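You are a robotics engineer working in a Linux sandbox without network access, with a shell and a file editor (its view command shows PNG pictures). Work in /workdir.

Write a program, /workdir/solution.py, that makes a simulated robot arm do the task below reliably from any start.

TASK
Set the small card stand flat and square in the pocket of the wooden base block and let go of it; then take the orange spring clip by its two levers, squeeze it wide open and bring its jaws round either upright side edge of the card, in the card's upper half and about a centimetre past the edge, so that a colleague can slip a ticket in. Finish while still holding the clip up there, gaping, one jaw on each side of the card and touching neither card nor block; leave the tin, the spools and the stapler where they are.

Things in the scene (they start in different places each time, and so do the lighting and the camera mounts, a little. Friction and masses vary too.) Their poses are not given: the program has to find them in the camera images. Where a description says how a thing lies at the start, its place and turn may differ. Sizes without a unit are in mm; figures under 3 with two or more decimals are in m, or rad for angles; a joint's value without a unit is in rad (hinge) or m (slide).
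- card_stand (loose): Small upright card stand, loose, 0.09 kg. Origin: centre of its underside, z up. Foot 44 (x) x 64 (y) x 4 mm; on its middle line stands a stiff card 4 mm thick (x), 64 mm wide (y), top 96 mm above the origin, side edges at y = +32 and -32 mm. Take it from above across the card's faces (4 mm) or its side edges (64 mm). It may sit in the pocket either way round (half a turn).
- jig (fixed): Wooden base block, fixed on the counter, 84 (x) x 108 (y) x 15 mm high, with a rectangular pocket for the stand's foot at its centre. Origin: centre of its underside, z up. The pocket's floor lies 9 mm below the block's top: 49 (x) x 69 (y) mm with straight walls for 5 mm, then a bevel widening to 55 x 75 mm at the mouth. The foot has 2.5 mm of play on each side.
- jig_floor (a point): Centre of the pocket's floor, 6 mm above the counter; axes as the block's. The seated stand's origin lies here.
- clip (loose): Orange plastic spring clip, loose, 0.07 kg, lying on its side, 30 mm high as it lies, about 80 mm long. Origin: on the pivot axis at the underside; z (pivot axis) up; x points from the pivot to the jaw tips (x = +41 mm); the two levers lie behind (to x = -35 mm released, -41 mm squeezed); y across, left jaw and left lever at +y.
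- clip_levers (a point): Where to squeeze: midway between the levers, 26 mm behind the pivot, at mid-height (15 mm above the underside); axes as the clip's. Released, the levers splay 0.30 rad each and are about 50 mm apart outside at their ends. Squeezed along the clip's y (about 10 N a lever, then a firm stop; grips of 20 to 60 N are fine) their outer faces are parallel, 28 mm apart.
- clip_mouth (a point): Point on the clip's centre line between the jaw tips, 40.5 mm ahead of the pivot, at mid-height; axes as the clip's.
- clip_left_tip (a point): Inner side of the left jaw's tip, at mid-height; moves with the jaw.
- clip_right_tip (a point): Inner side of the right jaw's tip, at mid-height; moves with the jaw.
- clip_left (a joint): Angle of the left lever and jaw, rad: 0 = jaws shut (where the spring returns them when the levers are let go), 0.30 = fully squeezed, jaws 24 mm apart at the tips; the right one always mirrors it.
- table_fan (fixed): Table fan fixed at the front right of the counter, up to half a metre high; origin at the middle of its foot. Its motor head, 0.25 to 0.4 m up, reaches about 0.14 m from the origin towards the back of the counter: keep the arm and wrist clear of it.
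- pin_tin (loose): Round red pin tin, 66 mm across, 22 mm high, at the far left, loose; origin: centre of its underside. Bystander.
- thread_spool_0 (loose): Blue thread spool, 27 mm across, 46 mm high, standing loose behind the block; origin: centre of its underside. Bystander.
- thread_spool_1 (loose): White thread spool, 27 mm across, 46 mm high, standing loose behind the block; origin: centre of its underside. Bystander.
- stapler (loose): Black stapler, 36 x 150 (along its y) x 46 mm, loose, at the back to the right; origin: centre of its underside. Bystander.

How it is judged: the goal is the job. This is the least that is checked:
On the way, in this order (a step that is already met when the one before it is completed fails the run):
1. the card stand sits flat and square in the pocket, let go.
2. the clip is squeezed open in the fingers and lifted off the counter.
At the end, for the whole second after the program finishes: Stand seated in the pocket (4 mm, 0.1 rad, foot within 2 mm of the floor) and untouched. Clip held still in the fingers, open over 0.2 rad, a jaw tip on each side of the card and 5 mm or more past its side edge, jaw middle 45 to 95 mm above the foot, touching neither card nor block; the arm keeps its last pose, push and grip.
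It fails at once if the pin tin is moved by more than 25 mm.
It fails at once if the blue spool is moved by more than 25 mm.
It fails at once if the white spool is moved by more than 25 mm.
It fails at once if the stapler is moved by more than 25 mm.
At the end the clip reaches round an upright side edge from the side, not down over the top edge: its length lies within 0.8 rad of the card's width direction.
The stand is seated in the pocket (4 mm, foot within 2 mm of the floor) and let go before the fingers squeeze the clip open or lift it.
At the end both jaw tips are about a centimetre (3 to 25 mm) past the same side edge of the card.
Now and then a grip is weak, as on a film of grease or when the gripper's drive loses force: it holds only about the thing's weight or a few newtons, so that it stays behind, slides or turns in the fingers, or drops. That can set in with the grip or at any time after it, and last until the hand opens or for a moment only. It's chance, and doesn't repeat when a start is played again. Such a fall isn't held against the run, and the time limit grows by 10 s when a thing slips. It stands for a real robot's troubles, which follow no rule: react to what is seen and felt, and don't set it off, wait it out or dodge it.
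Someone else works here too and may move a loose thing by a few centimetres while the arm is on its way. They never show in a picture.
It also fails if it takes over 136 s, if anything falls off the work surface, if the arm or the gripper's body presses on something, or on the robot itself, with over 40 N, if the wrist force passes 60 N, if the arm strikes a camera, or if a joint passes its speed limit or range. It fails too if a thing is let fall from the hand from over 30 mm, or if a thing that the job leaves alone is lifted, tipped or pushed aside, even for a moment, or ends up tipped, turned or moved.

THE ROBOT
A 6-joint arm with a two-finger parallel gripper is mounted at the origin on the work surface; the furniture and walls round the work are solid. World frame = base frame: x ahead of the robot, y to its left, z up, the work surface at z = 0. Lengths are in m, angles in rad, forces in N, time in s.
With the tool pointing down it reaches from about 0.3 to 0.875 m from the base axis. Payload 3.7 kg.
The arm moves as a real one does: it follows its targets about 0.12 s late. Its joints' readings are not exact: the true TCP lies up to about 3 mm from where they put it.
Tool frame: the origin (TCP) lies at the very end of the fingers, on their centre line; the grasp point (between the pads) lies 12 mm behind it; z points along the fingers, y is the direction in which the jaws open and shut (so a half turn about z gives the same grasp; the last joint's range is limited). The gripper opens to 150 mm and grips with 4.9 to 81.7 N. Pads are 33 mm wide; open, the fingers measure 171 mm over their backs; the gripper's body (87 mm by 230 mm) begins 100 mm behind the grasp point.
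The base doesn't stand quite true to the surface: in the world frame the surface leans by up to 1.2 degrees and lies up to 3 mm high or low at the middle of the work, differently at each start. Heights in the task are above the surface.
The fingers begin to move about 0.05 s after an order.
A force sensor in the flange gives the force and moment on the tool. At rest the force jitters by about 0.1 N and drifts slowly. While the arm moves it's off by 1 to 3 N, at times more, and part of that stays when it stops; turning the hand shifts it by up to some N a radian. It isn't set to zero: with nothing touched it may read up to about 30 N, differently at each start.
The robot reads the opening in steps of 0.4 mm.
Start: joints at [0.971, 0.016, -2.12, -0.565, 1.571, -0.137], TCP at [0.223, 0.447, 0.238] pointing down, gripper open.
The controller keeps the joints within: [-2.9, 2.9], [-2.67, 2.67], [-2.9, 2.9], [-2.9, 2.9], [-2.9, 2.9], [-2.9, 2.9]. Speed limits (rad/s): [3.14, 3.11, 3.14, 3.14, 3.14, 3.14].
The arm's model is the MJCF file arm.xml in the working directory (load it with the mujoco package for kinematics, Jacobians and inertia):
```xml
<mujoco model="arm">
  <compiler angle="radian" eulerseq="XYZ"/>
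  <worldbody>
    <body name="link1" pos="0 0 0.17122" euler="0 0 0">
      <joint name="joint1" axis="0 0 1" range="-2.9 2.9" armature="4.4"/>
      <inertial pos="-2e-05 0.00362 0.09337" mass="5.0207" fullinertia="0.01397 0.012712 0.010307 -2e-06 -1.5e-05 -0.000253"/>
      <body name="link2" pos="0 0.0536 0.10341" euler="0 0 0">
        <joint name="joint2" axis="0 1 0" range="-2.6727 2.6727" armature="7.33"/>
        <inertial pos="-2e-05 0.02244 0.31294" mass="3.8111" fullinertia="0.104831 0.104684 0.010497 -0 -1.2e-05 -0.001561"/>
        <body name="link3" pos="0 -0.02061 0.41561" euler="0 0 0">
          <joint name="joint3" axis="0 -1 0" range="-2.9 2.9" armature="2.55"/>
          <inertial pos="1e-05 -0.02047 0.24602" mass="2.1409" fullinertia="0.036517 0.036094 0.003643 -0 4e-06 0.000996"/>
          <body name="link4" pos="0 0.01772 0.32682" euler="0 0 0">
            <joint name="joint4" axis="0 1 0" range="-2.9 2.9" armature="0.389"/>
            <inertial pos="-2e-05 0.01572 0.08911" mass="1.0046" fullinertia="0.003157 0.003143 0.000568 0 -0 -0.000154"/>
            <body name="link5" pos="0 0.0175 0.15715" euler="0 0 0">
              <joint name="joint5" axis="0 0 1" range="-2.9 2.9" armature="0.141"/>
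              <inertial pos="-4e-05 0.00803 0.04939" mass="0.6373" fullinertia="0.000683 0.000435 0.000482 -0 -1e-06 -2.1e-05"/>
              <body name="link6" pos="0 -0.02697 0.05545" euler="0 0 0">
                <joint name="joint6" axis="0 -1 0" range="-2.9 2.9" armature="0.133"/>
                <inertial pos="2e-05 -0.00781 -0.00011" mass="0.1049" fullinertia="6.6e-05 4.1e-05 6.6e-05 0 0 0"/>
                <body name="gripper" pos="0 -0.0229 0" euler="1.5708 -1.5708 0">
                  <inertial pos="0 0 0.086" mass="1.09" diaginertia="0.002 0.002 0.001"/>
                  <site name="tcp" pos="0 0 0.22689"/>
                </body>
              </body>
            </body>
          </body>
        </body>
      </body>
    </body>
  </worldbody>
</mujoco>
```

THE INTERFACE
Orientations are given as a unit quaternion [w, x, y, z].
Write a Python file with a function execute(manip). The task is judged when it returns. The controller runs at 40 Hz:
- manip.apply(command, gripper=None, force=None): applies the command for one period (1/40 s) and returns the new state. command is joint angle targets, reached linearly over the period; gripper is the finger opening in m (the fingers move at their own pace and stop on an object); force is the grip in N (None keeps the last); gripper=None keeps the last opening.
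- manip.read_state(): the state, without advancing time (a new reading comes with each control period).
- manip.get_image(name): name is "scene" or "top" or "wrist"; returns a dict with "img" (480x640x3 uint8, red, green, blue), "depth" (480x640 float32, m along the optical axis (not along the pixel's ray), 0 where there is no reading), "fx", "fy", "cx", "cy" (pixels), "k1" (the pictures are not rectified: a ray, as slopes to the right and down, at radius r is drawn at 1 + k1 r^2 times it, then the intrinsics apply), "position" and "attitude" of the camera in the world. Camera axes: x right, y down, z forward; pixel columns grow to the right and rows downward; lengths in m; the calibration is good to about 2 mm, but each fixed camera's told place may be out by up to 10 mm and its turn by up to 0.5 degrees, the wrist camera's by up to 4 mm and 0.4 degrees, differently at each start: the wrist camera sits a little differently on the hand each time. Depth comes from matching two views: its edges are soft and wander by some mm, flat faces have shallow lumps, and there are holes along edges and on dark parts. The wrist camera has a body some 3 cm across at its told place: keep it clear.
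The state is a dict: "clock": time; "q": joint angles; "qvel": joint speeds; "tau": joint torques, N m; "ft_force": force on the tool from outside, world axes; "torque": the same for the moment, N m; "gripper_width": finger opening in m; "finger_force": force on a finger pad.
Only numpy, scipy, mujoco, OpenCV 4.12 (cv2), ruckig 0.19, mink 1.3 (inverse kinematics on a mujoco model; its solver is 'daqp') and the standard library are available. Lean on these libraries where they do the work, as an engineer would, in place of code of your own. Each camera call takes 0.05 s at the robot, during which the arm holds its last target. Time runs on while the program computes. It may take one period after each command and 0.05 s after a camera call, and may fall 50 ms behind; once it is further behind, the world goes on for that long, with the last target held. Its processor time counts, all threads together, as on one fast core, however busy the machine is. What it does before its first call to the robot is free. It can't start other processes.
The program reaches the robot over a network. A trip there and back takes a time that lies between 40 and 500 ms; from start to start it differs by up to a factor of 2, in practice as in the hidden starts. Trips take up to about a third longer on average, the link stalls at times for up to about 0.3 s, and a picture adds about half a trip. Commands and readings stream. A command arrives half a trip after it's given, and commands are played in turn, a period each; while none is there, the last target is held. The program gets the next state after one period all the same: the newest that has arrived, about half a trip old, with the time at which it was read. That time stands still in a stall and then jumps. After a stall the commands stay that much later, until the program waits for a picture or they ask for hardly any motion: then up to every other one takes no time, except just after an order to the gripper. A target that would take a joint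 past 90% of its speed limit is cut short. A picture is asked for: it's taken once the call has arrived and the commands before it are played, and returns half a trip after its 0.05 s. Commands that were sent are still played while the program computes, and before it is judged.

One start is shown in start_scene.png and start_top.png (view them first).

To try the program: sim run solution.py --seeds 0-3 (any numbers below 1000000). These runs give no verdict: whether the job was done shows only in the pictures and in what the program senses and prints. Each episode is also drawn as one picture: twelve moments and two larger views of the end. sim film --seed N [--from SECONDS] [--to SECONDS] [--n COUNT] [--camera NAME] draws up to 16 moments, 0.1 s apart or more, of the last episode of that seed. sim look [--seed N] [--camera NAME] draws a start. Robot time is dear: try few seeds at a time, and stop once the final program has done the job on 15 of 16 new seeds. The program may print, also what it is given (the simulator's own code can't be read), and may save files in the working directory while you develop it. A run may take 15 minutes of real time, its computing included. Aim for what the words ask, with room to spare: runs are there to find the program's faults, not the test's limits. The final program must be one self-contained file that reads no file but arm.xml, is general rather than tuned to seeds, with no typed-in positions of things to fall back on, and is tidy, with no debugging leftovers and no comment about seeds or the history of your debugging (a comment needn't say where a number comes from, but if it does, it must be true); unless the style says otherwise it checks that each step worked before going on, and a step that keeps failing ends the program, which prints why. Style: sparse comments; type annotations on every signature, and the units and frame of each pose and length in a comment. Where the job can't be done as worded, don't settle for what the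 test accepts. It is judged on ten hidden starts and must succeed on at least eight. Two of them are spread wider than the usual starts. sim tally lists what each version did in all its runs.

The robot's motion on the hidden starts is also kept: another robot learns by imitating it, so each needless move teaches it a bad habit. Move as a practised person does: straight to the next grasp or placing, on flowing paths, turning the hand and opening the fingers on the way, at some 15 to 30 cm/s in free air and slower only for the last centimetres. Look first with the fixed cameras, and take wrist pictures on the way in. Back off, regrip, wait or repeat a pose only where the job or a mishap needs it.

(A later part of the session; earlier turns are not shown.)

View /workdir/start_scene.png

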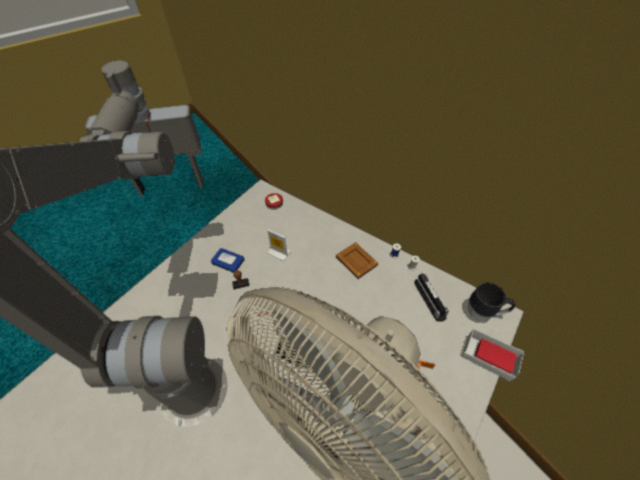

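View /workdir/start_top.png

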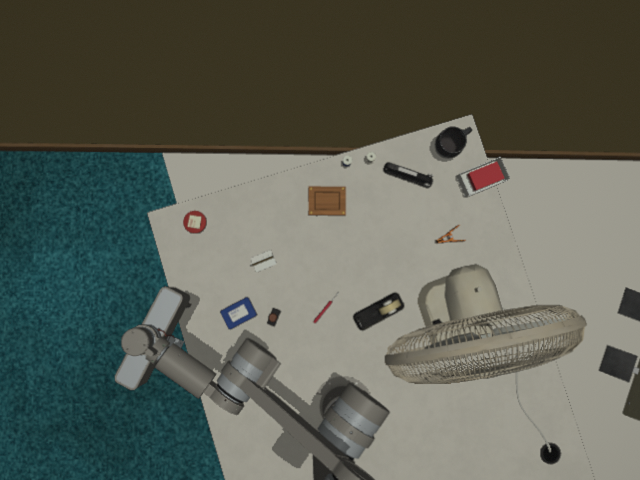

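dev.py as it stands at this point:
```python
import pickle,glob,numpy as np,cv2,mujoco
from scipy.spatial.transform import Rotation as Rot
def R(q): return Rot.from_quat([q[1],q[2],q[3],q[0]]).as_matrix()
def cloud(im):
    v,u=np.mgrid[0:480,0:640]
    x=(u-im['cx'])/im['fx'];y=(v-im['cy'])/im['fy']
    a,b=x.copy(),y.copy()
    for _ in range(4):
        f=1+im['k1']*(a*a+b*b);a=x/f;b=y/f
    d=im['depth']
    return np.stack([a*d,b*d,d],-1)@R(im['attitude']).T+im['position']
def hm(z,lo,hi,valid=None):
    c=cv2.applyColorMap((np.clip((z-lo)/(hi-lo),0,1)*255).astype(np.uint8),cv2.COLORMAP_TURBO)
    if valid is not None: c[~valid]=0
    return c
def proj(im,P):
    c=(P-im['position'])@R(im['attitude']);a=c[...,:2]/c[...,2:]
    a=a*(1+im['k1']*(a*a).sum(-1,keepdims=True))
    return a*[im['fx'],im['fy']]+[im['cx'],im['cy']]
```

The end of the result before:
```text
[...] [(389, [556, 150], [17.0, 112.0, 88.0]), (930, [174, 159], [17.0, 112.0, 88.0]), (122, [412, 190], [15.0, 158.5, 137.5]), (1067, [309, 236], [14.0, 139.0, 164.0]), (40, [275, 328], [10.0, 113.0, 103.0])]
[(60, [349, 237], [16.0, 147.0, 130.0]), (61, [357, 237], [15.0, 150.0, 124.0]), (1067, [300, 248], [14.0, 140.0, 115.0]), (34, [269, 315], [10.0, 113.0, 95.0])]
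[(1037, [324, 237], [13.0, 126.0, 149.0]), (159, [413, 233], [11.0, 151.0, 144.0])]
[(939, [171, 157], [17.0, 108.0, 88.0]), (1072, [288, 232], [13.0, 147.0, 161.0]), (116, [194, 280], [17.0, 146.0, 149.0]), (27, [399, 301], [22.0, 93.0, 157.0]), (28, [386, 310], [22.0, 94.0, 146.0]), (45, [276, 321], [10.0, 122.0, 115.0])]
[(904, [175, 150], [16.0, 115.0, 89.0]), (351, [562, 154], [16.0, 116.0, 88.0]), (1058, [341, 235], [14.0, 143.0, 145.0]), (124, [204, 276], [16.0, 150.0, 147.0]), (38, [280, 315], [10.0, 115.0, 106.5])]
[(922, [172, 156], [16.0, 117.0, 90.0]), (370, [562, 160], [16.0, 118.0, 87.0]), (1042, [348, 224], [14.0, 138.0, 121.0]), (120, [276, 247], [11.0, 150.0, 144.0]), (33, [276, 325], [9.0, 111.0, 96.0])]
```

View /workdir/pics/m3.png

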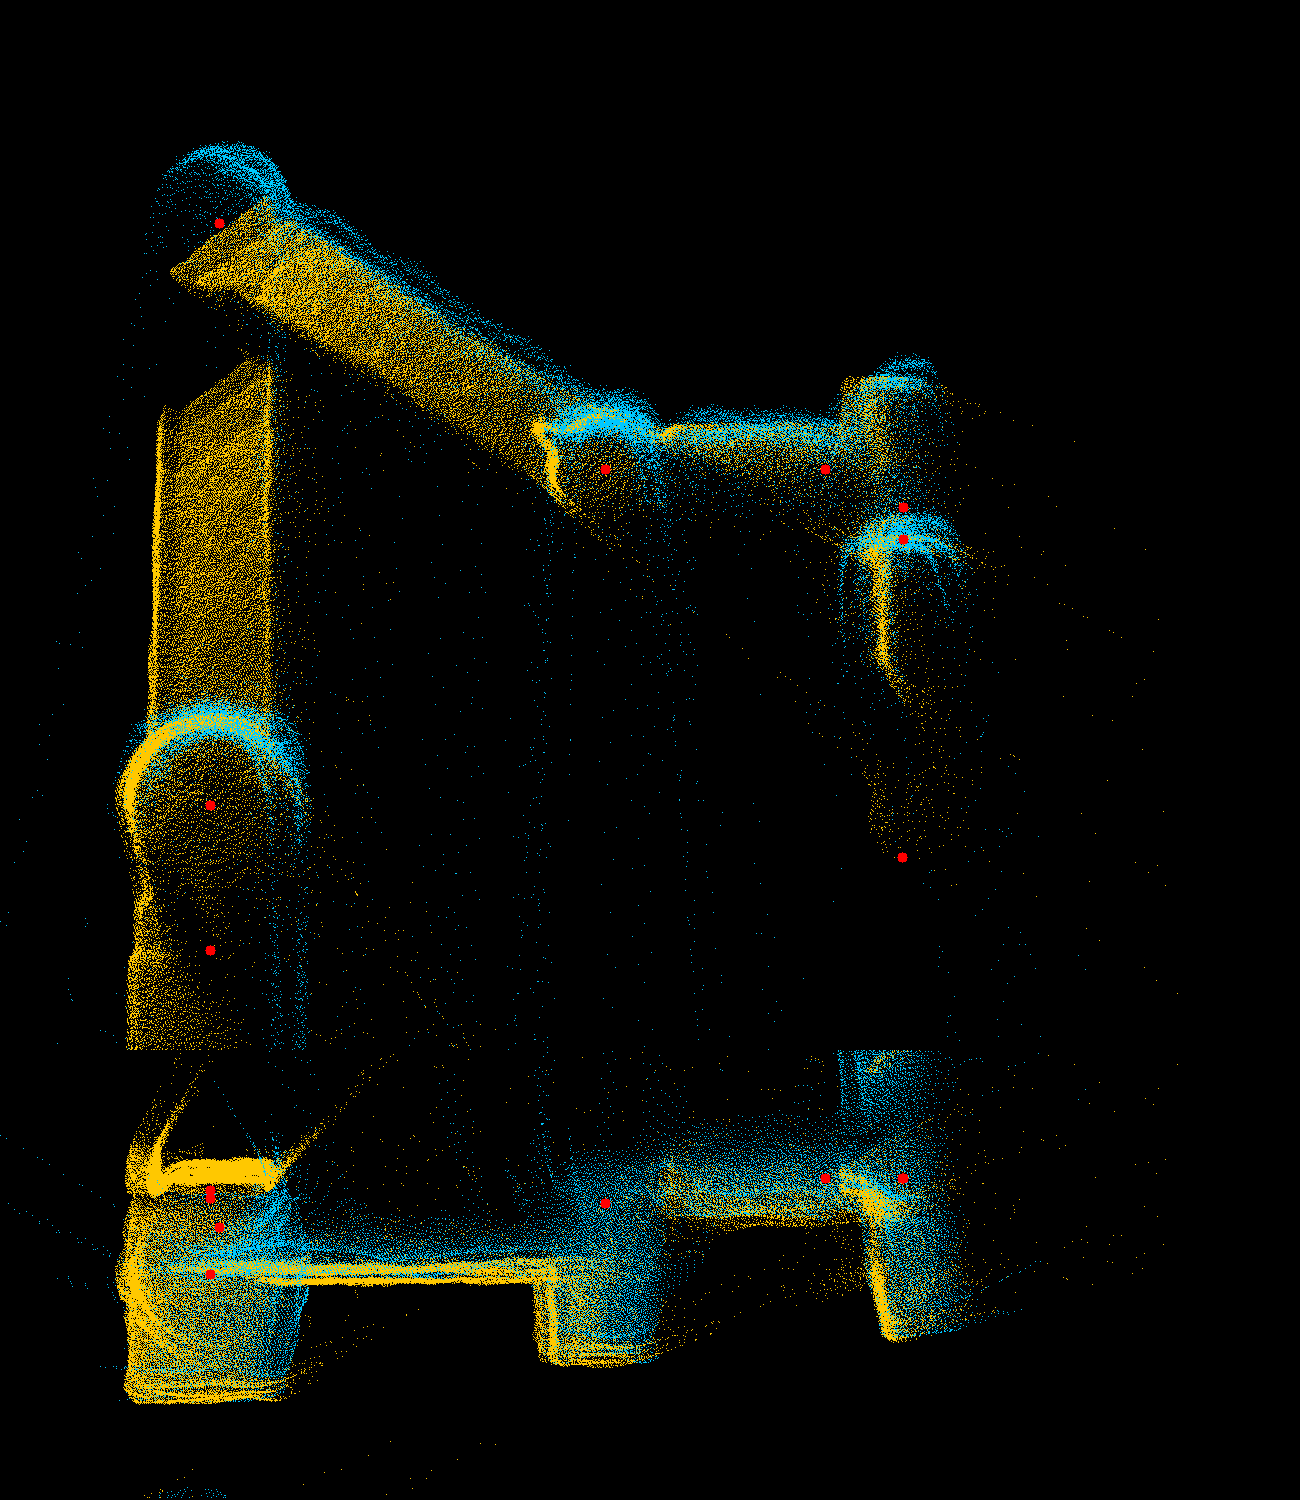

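```bash
cd /workdir; cat > t1.py <<'E'
from dev import *
from scipy import ndimage as ni
fs=sorted(glob.glob('data/p_*'))
o=np.zeros((1400,2100,3),np.uint8)
for k,f in enumerate(fs[:12:4]):
  d=pickle.load(open(f,'rb'))
  for n,c in [('scene',(0,200,255)),('top',(255,200,0))]:
    im=d[n];P=cloud(im);ok=im['depth']>0
    m=ok&(abs(P[...,2])<.05)&(P[...,0]<.7)&(P[...,0]>.3)&(abs(P[...,1])<.35);z0=np.median(P[m][:,2]);print(n,z0)
    P=im['position']+(P-im['position'])*im['position'][2]/(im['position'][2]-z0)
    P=P[ok];P=P[(P[:,2]>.03)&(P[:,2]<.65)&(P[:,0]<.6)&(P[:,0]>.05)&(abs(P[:,1]+.3)<.27)]
    o[((.6-P[:,0])*999).astype(int),((.1-P[:,1])*999).astype(int)+700*k]=c
    o[((1.35-P[:,2])*999).astype(int),((P[:,0])*999).astype(int)+700*k]=c
cv2.imwrite('pics/m3.png',o)
E
python t1.py; time (for s in $(seq 20 59); do sim look --seed $s --camera top; done >/dev/null); python -c "
import cv2,numpy as np
ims=[cv2.imread(f'pics/look_{i}.png')[110:350,130:530] for i in range(9,49)]
cv2.imwrite('pics/m.png',np.vstack([np.hstack(ims[i:i+5]) for i in range(0,40,5)]))"
```

View /workdir/pics/m3.png

View /workdir/pics/m.png

```text
scene 0.0010752670926523766
top 0.008782563121165543
scene 0.005013128313132387
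top 0.002807768475965311
scene 0.0021119792705246443
top 0.008344444821333452

real	4m9.315s
user	0m2.714s
sys	0m0.732s
```

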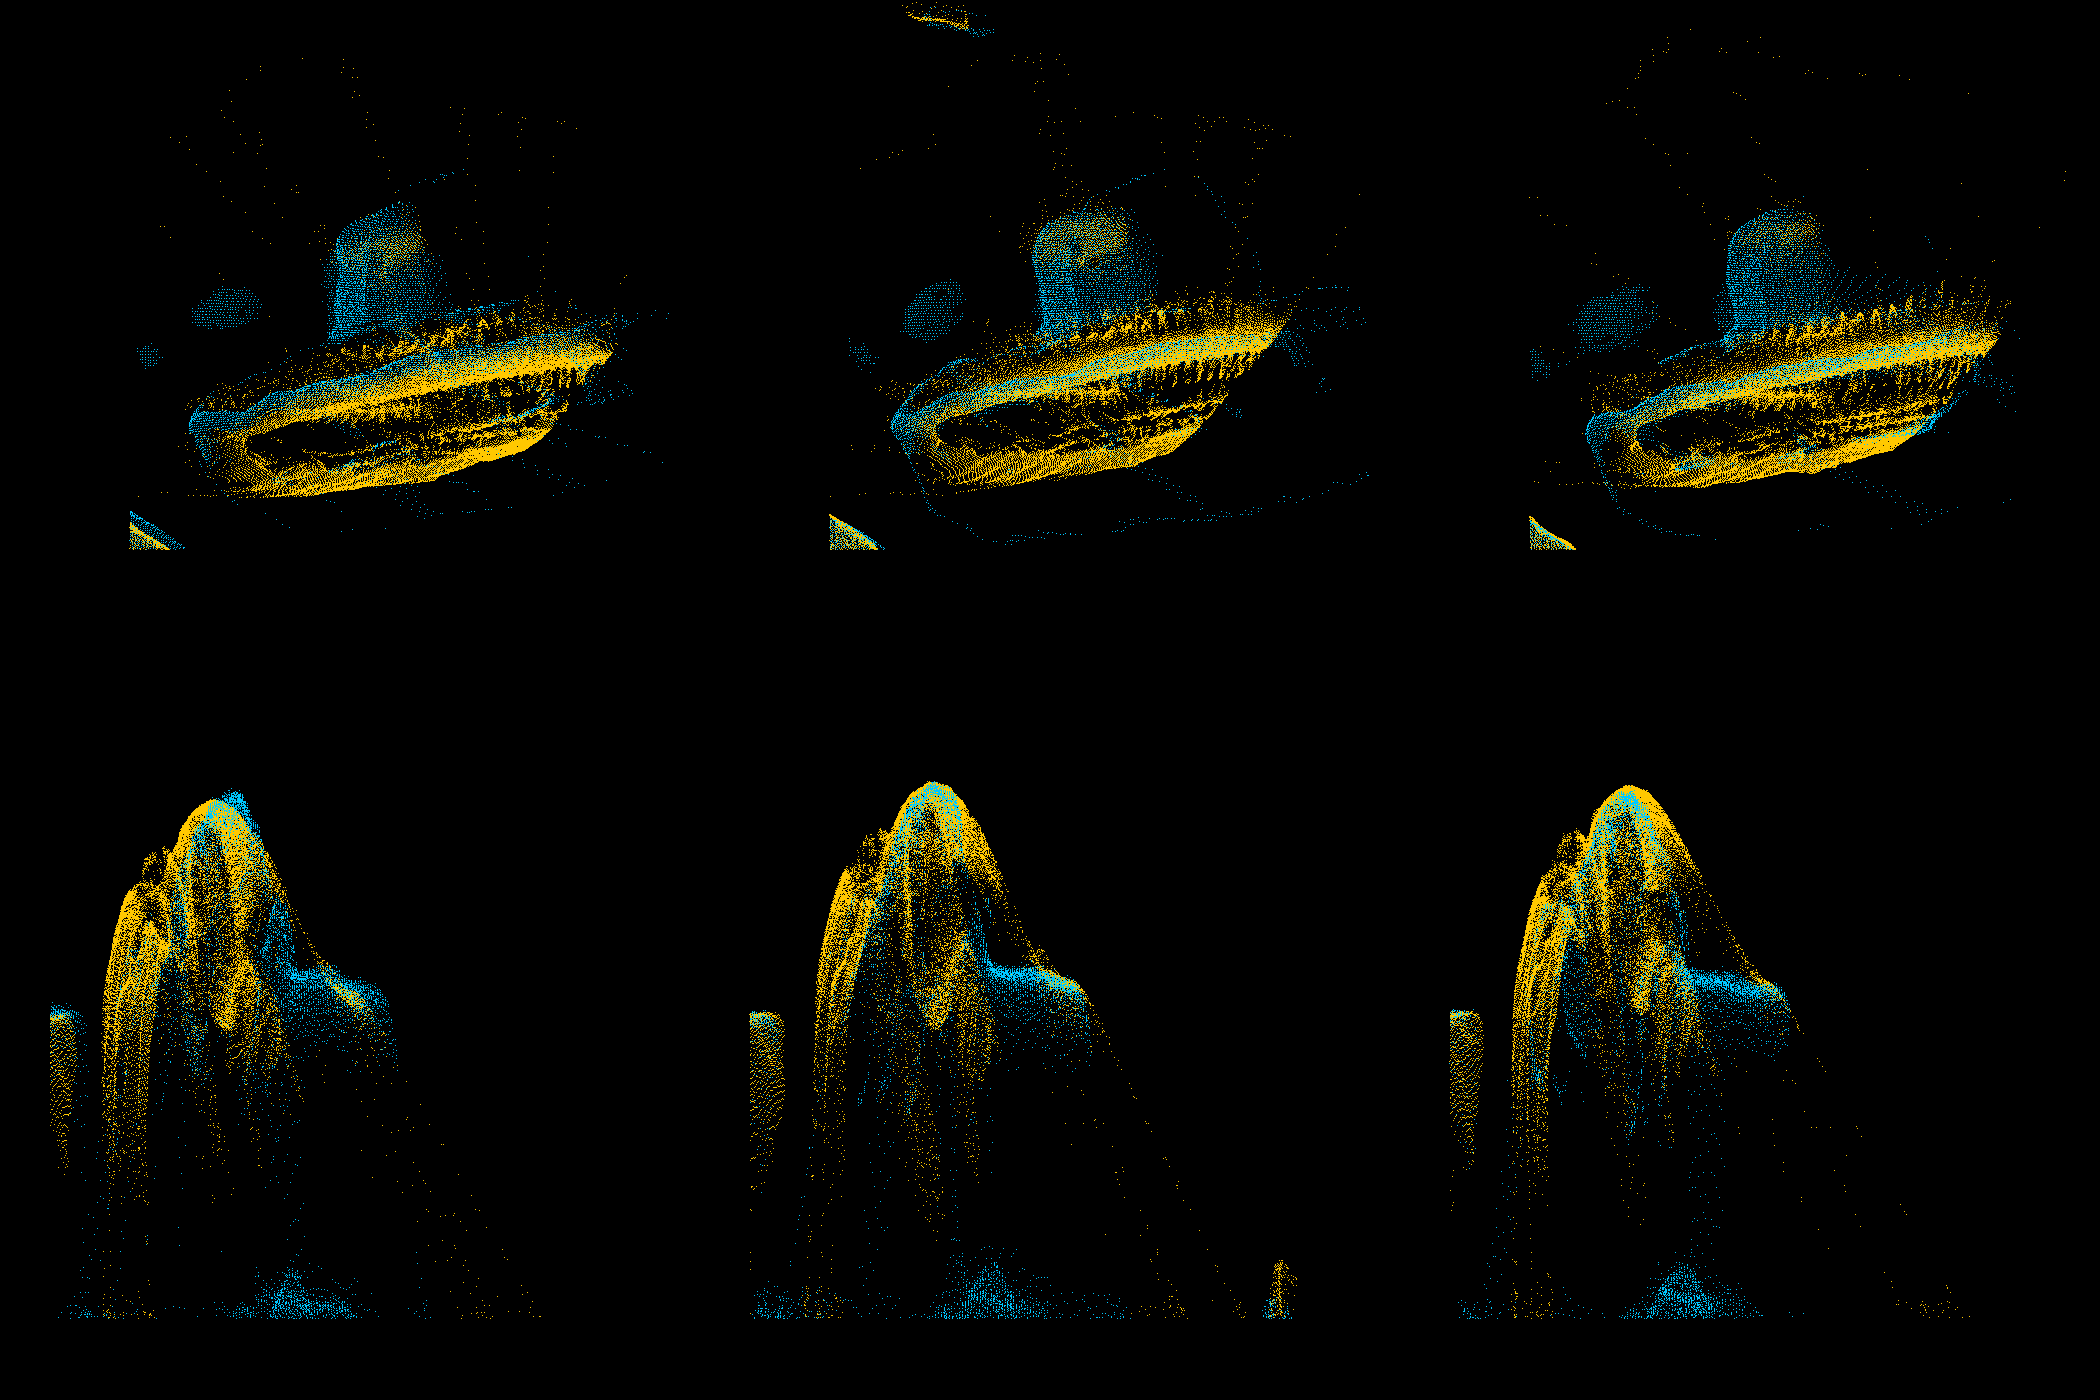

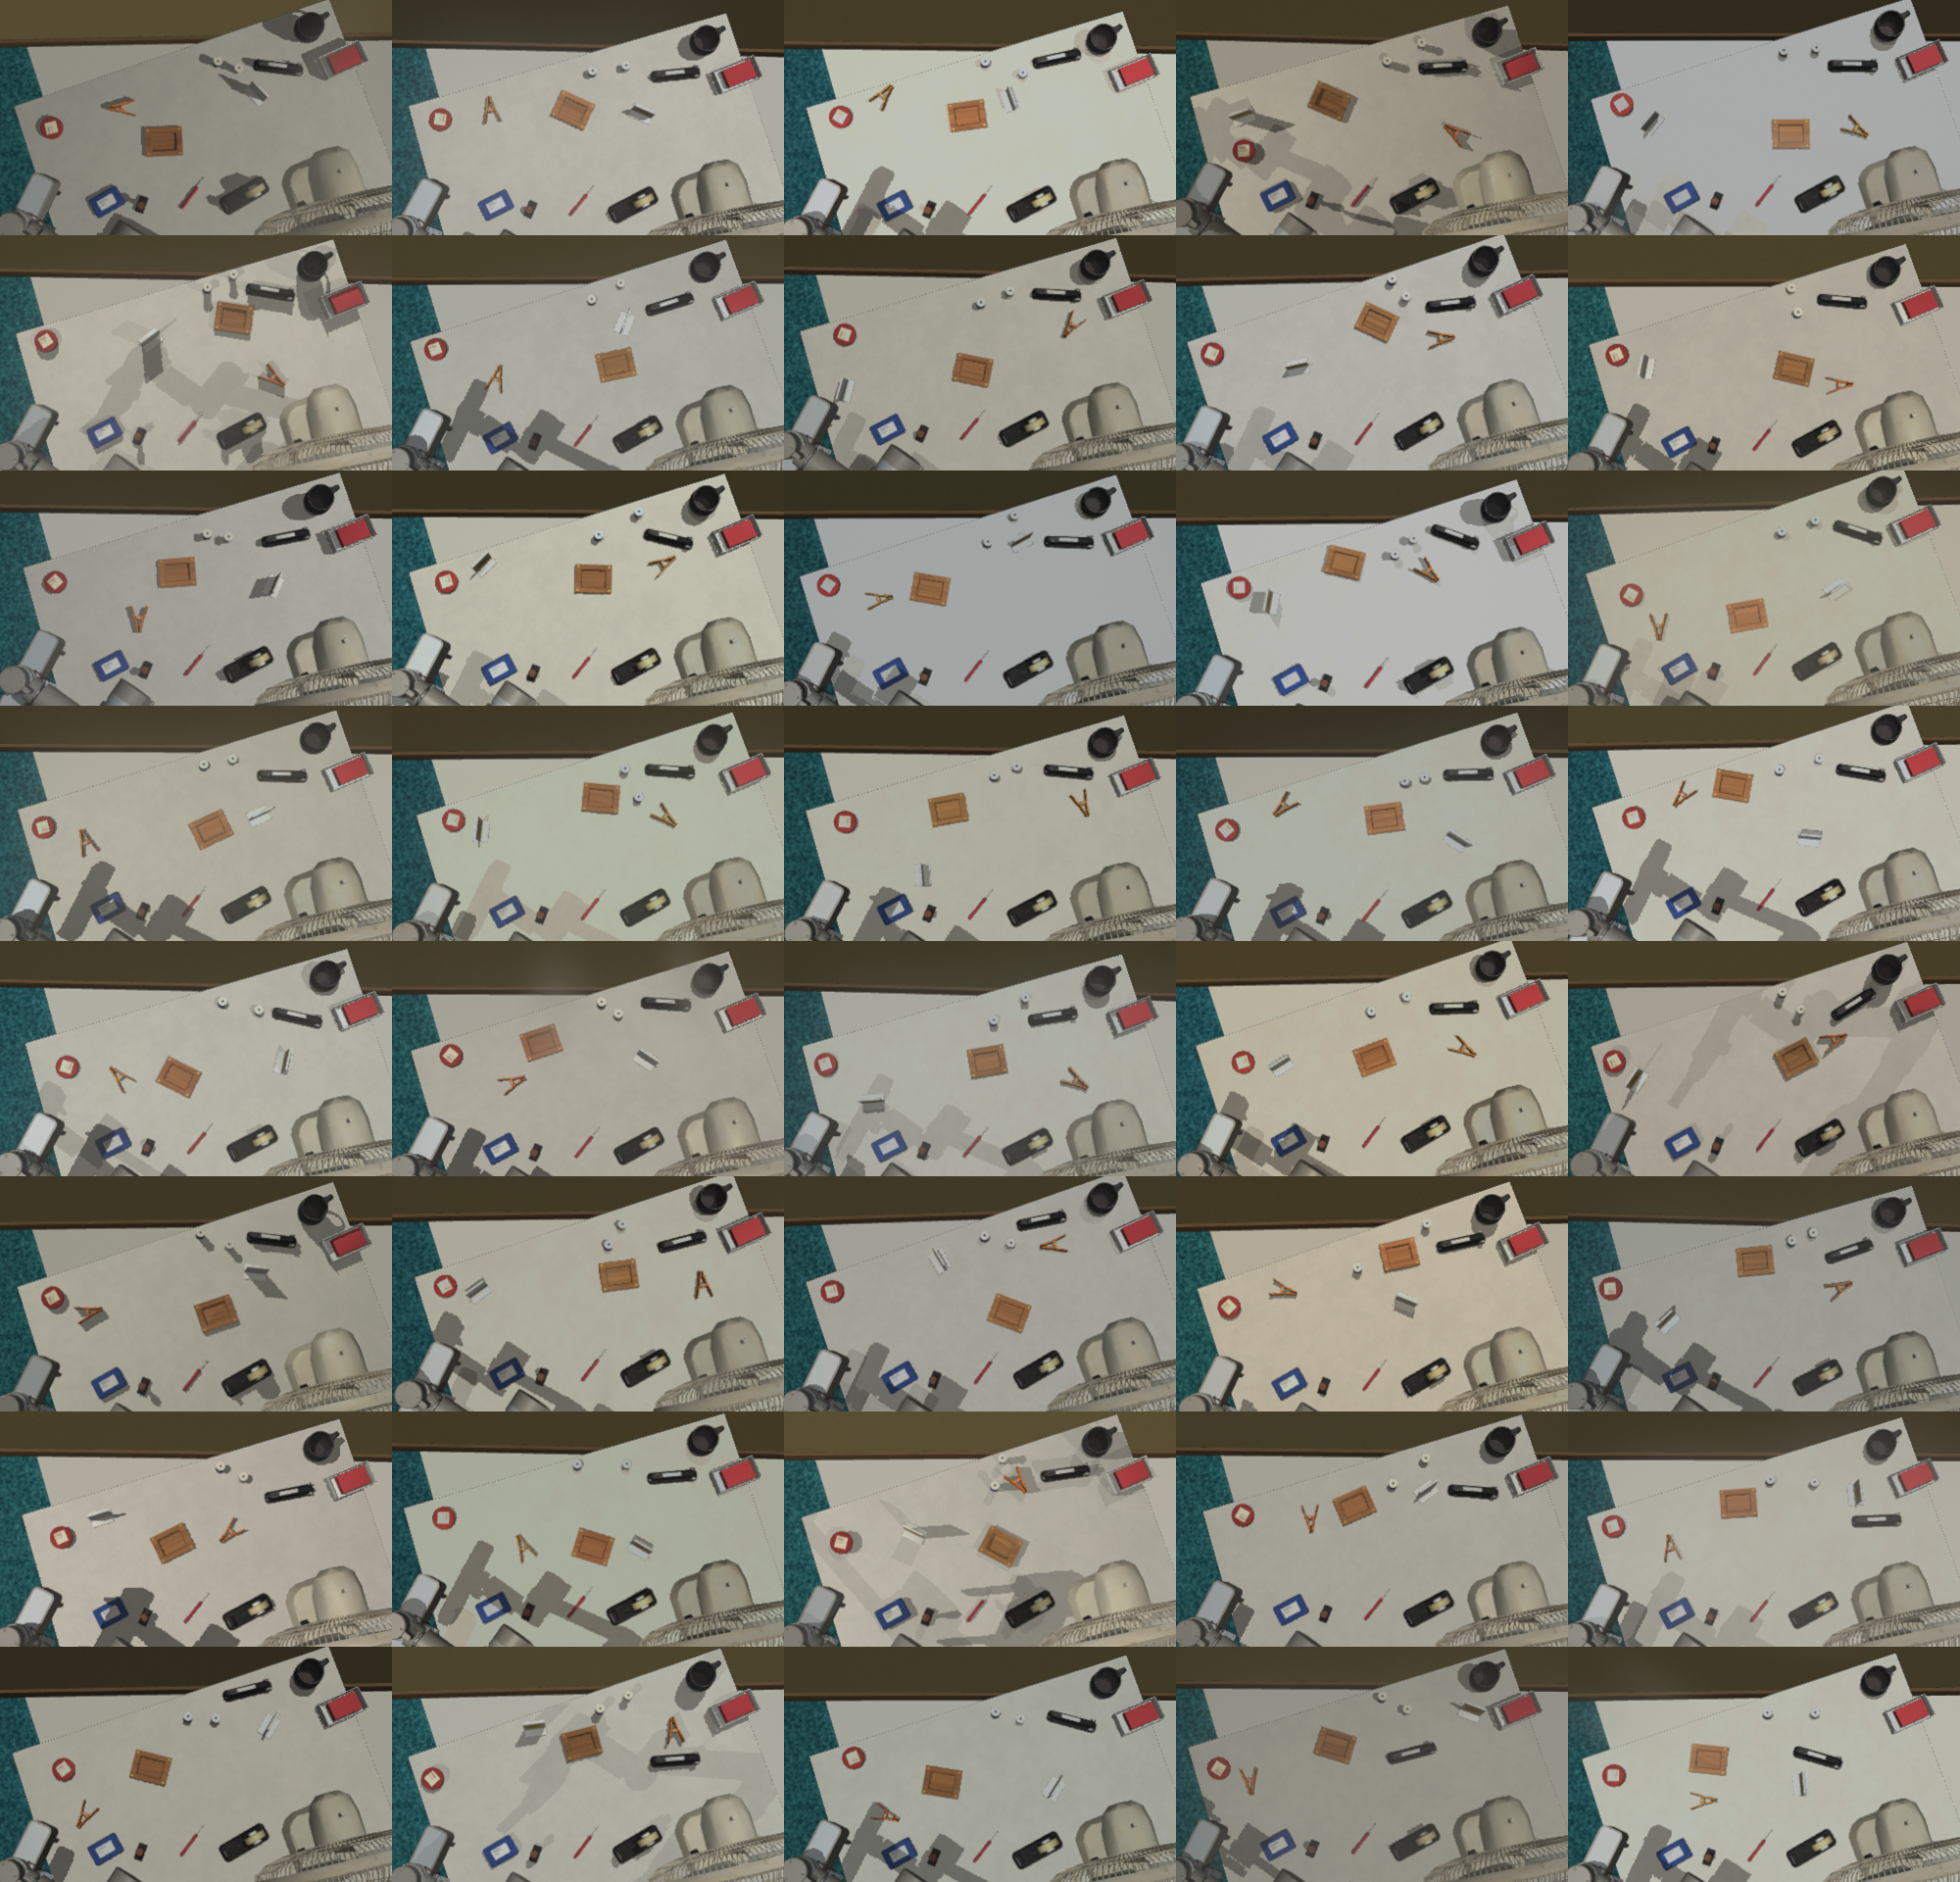

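```bash
cd /workdir; cat > t2.py <<'E'
from dev import *
from scipy import ndimage as ni
import time
fs=sorted(glob.glob('data/p_*'))
d=pickle.load(open(fs[4],'rb'))
occ=np.zeros((90,110,60),bool);lo=np.array([.05,-.55,0])
for n in ['top','scene']:
    im=d[n];P=cloud(im);ok=im['depth']>0
    m=ok&(abs(P[...,2])<.05)&(P[...,0]<.7)&(P[...,0]>.3)&(abs(P[...,1])<.35);z0=np.median(P[m][:,2])
    P=im['position']+(P-im['position'])*im['position'][2]/(im['position'][2]-z0)
    P=P[ok];P=P[(P[:,2]>.15)&(P[:,0]>.09)&((P[:,1]<-.05)|(P[:,0]>.8))]
    I=np.round((P-lo)/.01).astype(int);I=I[((I>=0)&(I<occ.shape)).all(1)]
    c=np.zeros(occ.shape,np.float32);np.add.at(c,tuple(I.T),1)
    occ|=(c>0)&(ni.uniform_filter(c,3)*27>=14)
o2=np.maximum.accumulate(occ[...,::-1],2)[...,::-1];o2[...,:25]=occ[...,:25]
o2[...,10:25]|=(o2[...,45:].any(2))[...,None]
t=time.time();F=ni.distance_transform_edt(~o2)*.01;print(time.time()-t)
cv2.imwrite('pics/m3.png',cv2.resize(hm(o2.sum(2)[::-1,::-1],0,50),None,fx=8,fy=8,interpolation=0))
def pts(p,z,x):
    W=p-.27676*z;q1=np.arctan2(W[1],W[0])-np.arcsin(.06821/np.hypot(*W[:2]))
    r=np.array([np.cos(q1),np.sin(q1),0]);n=np.array([-r[1],r[0],0]);up=np.array([0,0,1.])
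    f=np.arctan2(-z[2],z@r);a=np.sin(f)*r+np.cos(f)*up
    J=W-.2126*a-.06821*n;S=up*.27463;D=np.linalg.norm(J-S)
    if D>.74: return None
    e=np.arctan2(J@r,(J-S)[2])-np.arccos((D*D+.41561**2-.32682**2)/(2*D*.41561));E=S+.41561*(np.sin(e)*r+np.cos(e)*up)
    u=(J-E)/.32682;v=np.cross(u,n);y=np.cross(z,x);L=[]
    for s in np.linspace(0,1,8):
        for k in(-.022,.022):L.append([*(E+s*(J-E)+.012*n+k*v),.02])
    for l in(-.028,.01,.06):L.append([*(J+l*n),.046])
    for s in np.linspace(0,.2126,6):L.append([*(J+.068*n+s*a),.036])
    L.append([*(W-.04*z),.035])
    for yy in np.linspace(-.08,.08,5):
        for zz in(.15,.19):L.append([*(p+yy*y-zz*z),.045])
    L.append([*(p+.066*x+.023*y-.207*z),.02])
    return np.array(L)
def clr(p,yaw,pitch,roll=0):
    Rm=(Rot.from_euler('ZXY',[yaw,np.pi+roll,pitch])).as_matrix()
    L=pts(np.array(p),Rm[:,2],Rm[:,0])
    if L is None: return -1
    return (ni.map_coordinates(F,((L[:,:3]-lo)/.01).T,order=1,mode='nearest')-L[:,3]).min()
np.set_printoptions(linewidth=200)
ys=np.arange(0,-.31,-.04);print(ys)
for z in(.01,.1):
  print('vertical z',z)
  for x in np.arange(.66,.39,-.04): print(round(x,2),[int(1000*clr([x,y,z],0,0)) for y in ys])
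for p in[(.48,-.23),(.43,-.14),(.55,-.22)]:
  print(p)
  for yaw in np.arange(0,180,22.5):
    print(yaw,[int(1000*min(max(clr([*p,z],np.radians(yaw),np.radians(t)),clr([*p,z],np.radians(yaw+180),-np.radians(t))) for z in(.01,.06))) for t in range(-50,51,10)])
E
python t2.py
```

View /workdir/pics/m3.png

```text
0.17522668838500977
[ 0.   -0.04 -0.08 -0.12 -0.16 -0.2  -0.24 -0.28]
vertical z 0.01
0.66 [120, 94, 69, 45, 22, 6, -1, -9]
0.62 [112, 86, 61, 35, 9, -16, -38, -43]
0.58 [95, 79, 64, 39, 14, -11, -38, -46]
0.54 [63, 46, 31, 22, 7, -3, -20, -46]
0.5 [28, 14, 2, -13, -20, -33, -42, -46]
0.46 [-1, -19, -30, -39, -46, -46, -46, -46]
0.42 [-12, -31, -44, -46, -46, -46, -46, -46]
vertical z 0.1
0.66 [125, 99, 75, 52, 32, 17, 5, 0]
0.62 [117, 92, 67, 43, 20, -1, -19, -29]
0.58 [96, 81, 67, 43, 19, -2, -24, -45]
0.54 [65, 48, 33, 23, 7, -3, -16, -34]
0.5 [33, 17, 5, -9, -17, -33, -42, -46]
0.46 [9, -8, -21, -25, -33, -46, -46, -46]
0.42 [-12, -31, -44, -46, -46, -46, -46, -46]
(0.48, -0.23)
0.0 [56, 29, -18, -35, -18, -46, -46, -46, -46, -34, -36]
22.5 [76, 27, -5, -8, -17, -46, -46, -46, -46, -46, -45]
45.0 [65, 42, 29, 13, -22, -46, -46, -46, -46, -46, -46]
67.5 [70, 44, 19, -2, -28, -46, -46, -46, -46, -46, -46]
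90.0 [30, 2, -15, -31, -38, -46, -46, -46, -46, -46, -46]
112.5 [-7, -19, -29, -46, -46, -46, -45, -46, -46, -38, -20]
135.0 [-22, -41, -46, -46, -46, -46, -37, -46, -46, -6, 3]
157.5 [-20, -27, -45, -45, -46, -46, -27, -46, -33, 15, 27]
(0.43, -0.14)
0.0 [61, 22, 19, 9, -34, -46, -46, -29, -20, -35, -35]
22.5 [86, 61, 56, 10, -29, -46, -46, -34, -34, -36, -36]
45.0 [116, 86, 43, 4, -34, -46, -46, -46, -46, -46, -46]
67.5 [76, 41, 10, -18, -40, -46, -46, -46, -46, -46, -46]
90.0 [28, 10, -9, -29, -46, -46, -46, -46, -46, -46, -46]
112.5 [32, 18, -12, -36, -46, -46, -46, -46, -46, -46, -46]
135.0 [25, 26, 14, -29, -46, -46, -46, -31, -30, -46, -25]
157.5 [-18, -9, -18, -15, -46, -46, -41, -7, -14, -14, 25]
(0.55, -0.22)
0.0 [72, 65, 45, -4, -29, -11, -34, -46, -46, -46, -43]
22.5 [92, 88, 43, 0, -15, -11, -38, -46, -46, -46, -46]
45.0 [114, 75, 40, 13, -3, -11, -33, -46, -46, -46, -46]
67.5 [98, 76, 54, 30, 6, -11, -35, -46, -46, -46, -46]
90.0 [78, 56, 41, 28, 12, -11, -41, -46, -46, -46, -20]
112.5 [43, 21, 8, 1, -2, -11, -45, -46, -39, 0, -5]
135.0 [-5, -12, -24, -25, -16, -11, -46, -40, 0, 18, 15]
157.5 [-21, -46, -44, -44, -28, -11, -41, -17, 30, 41, 49]
```

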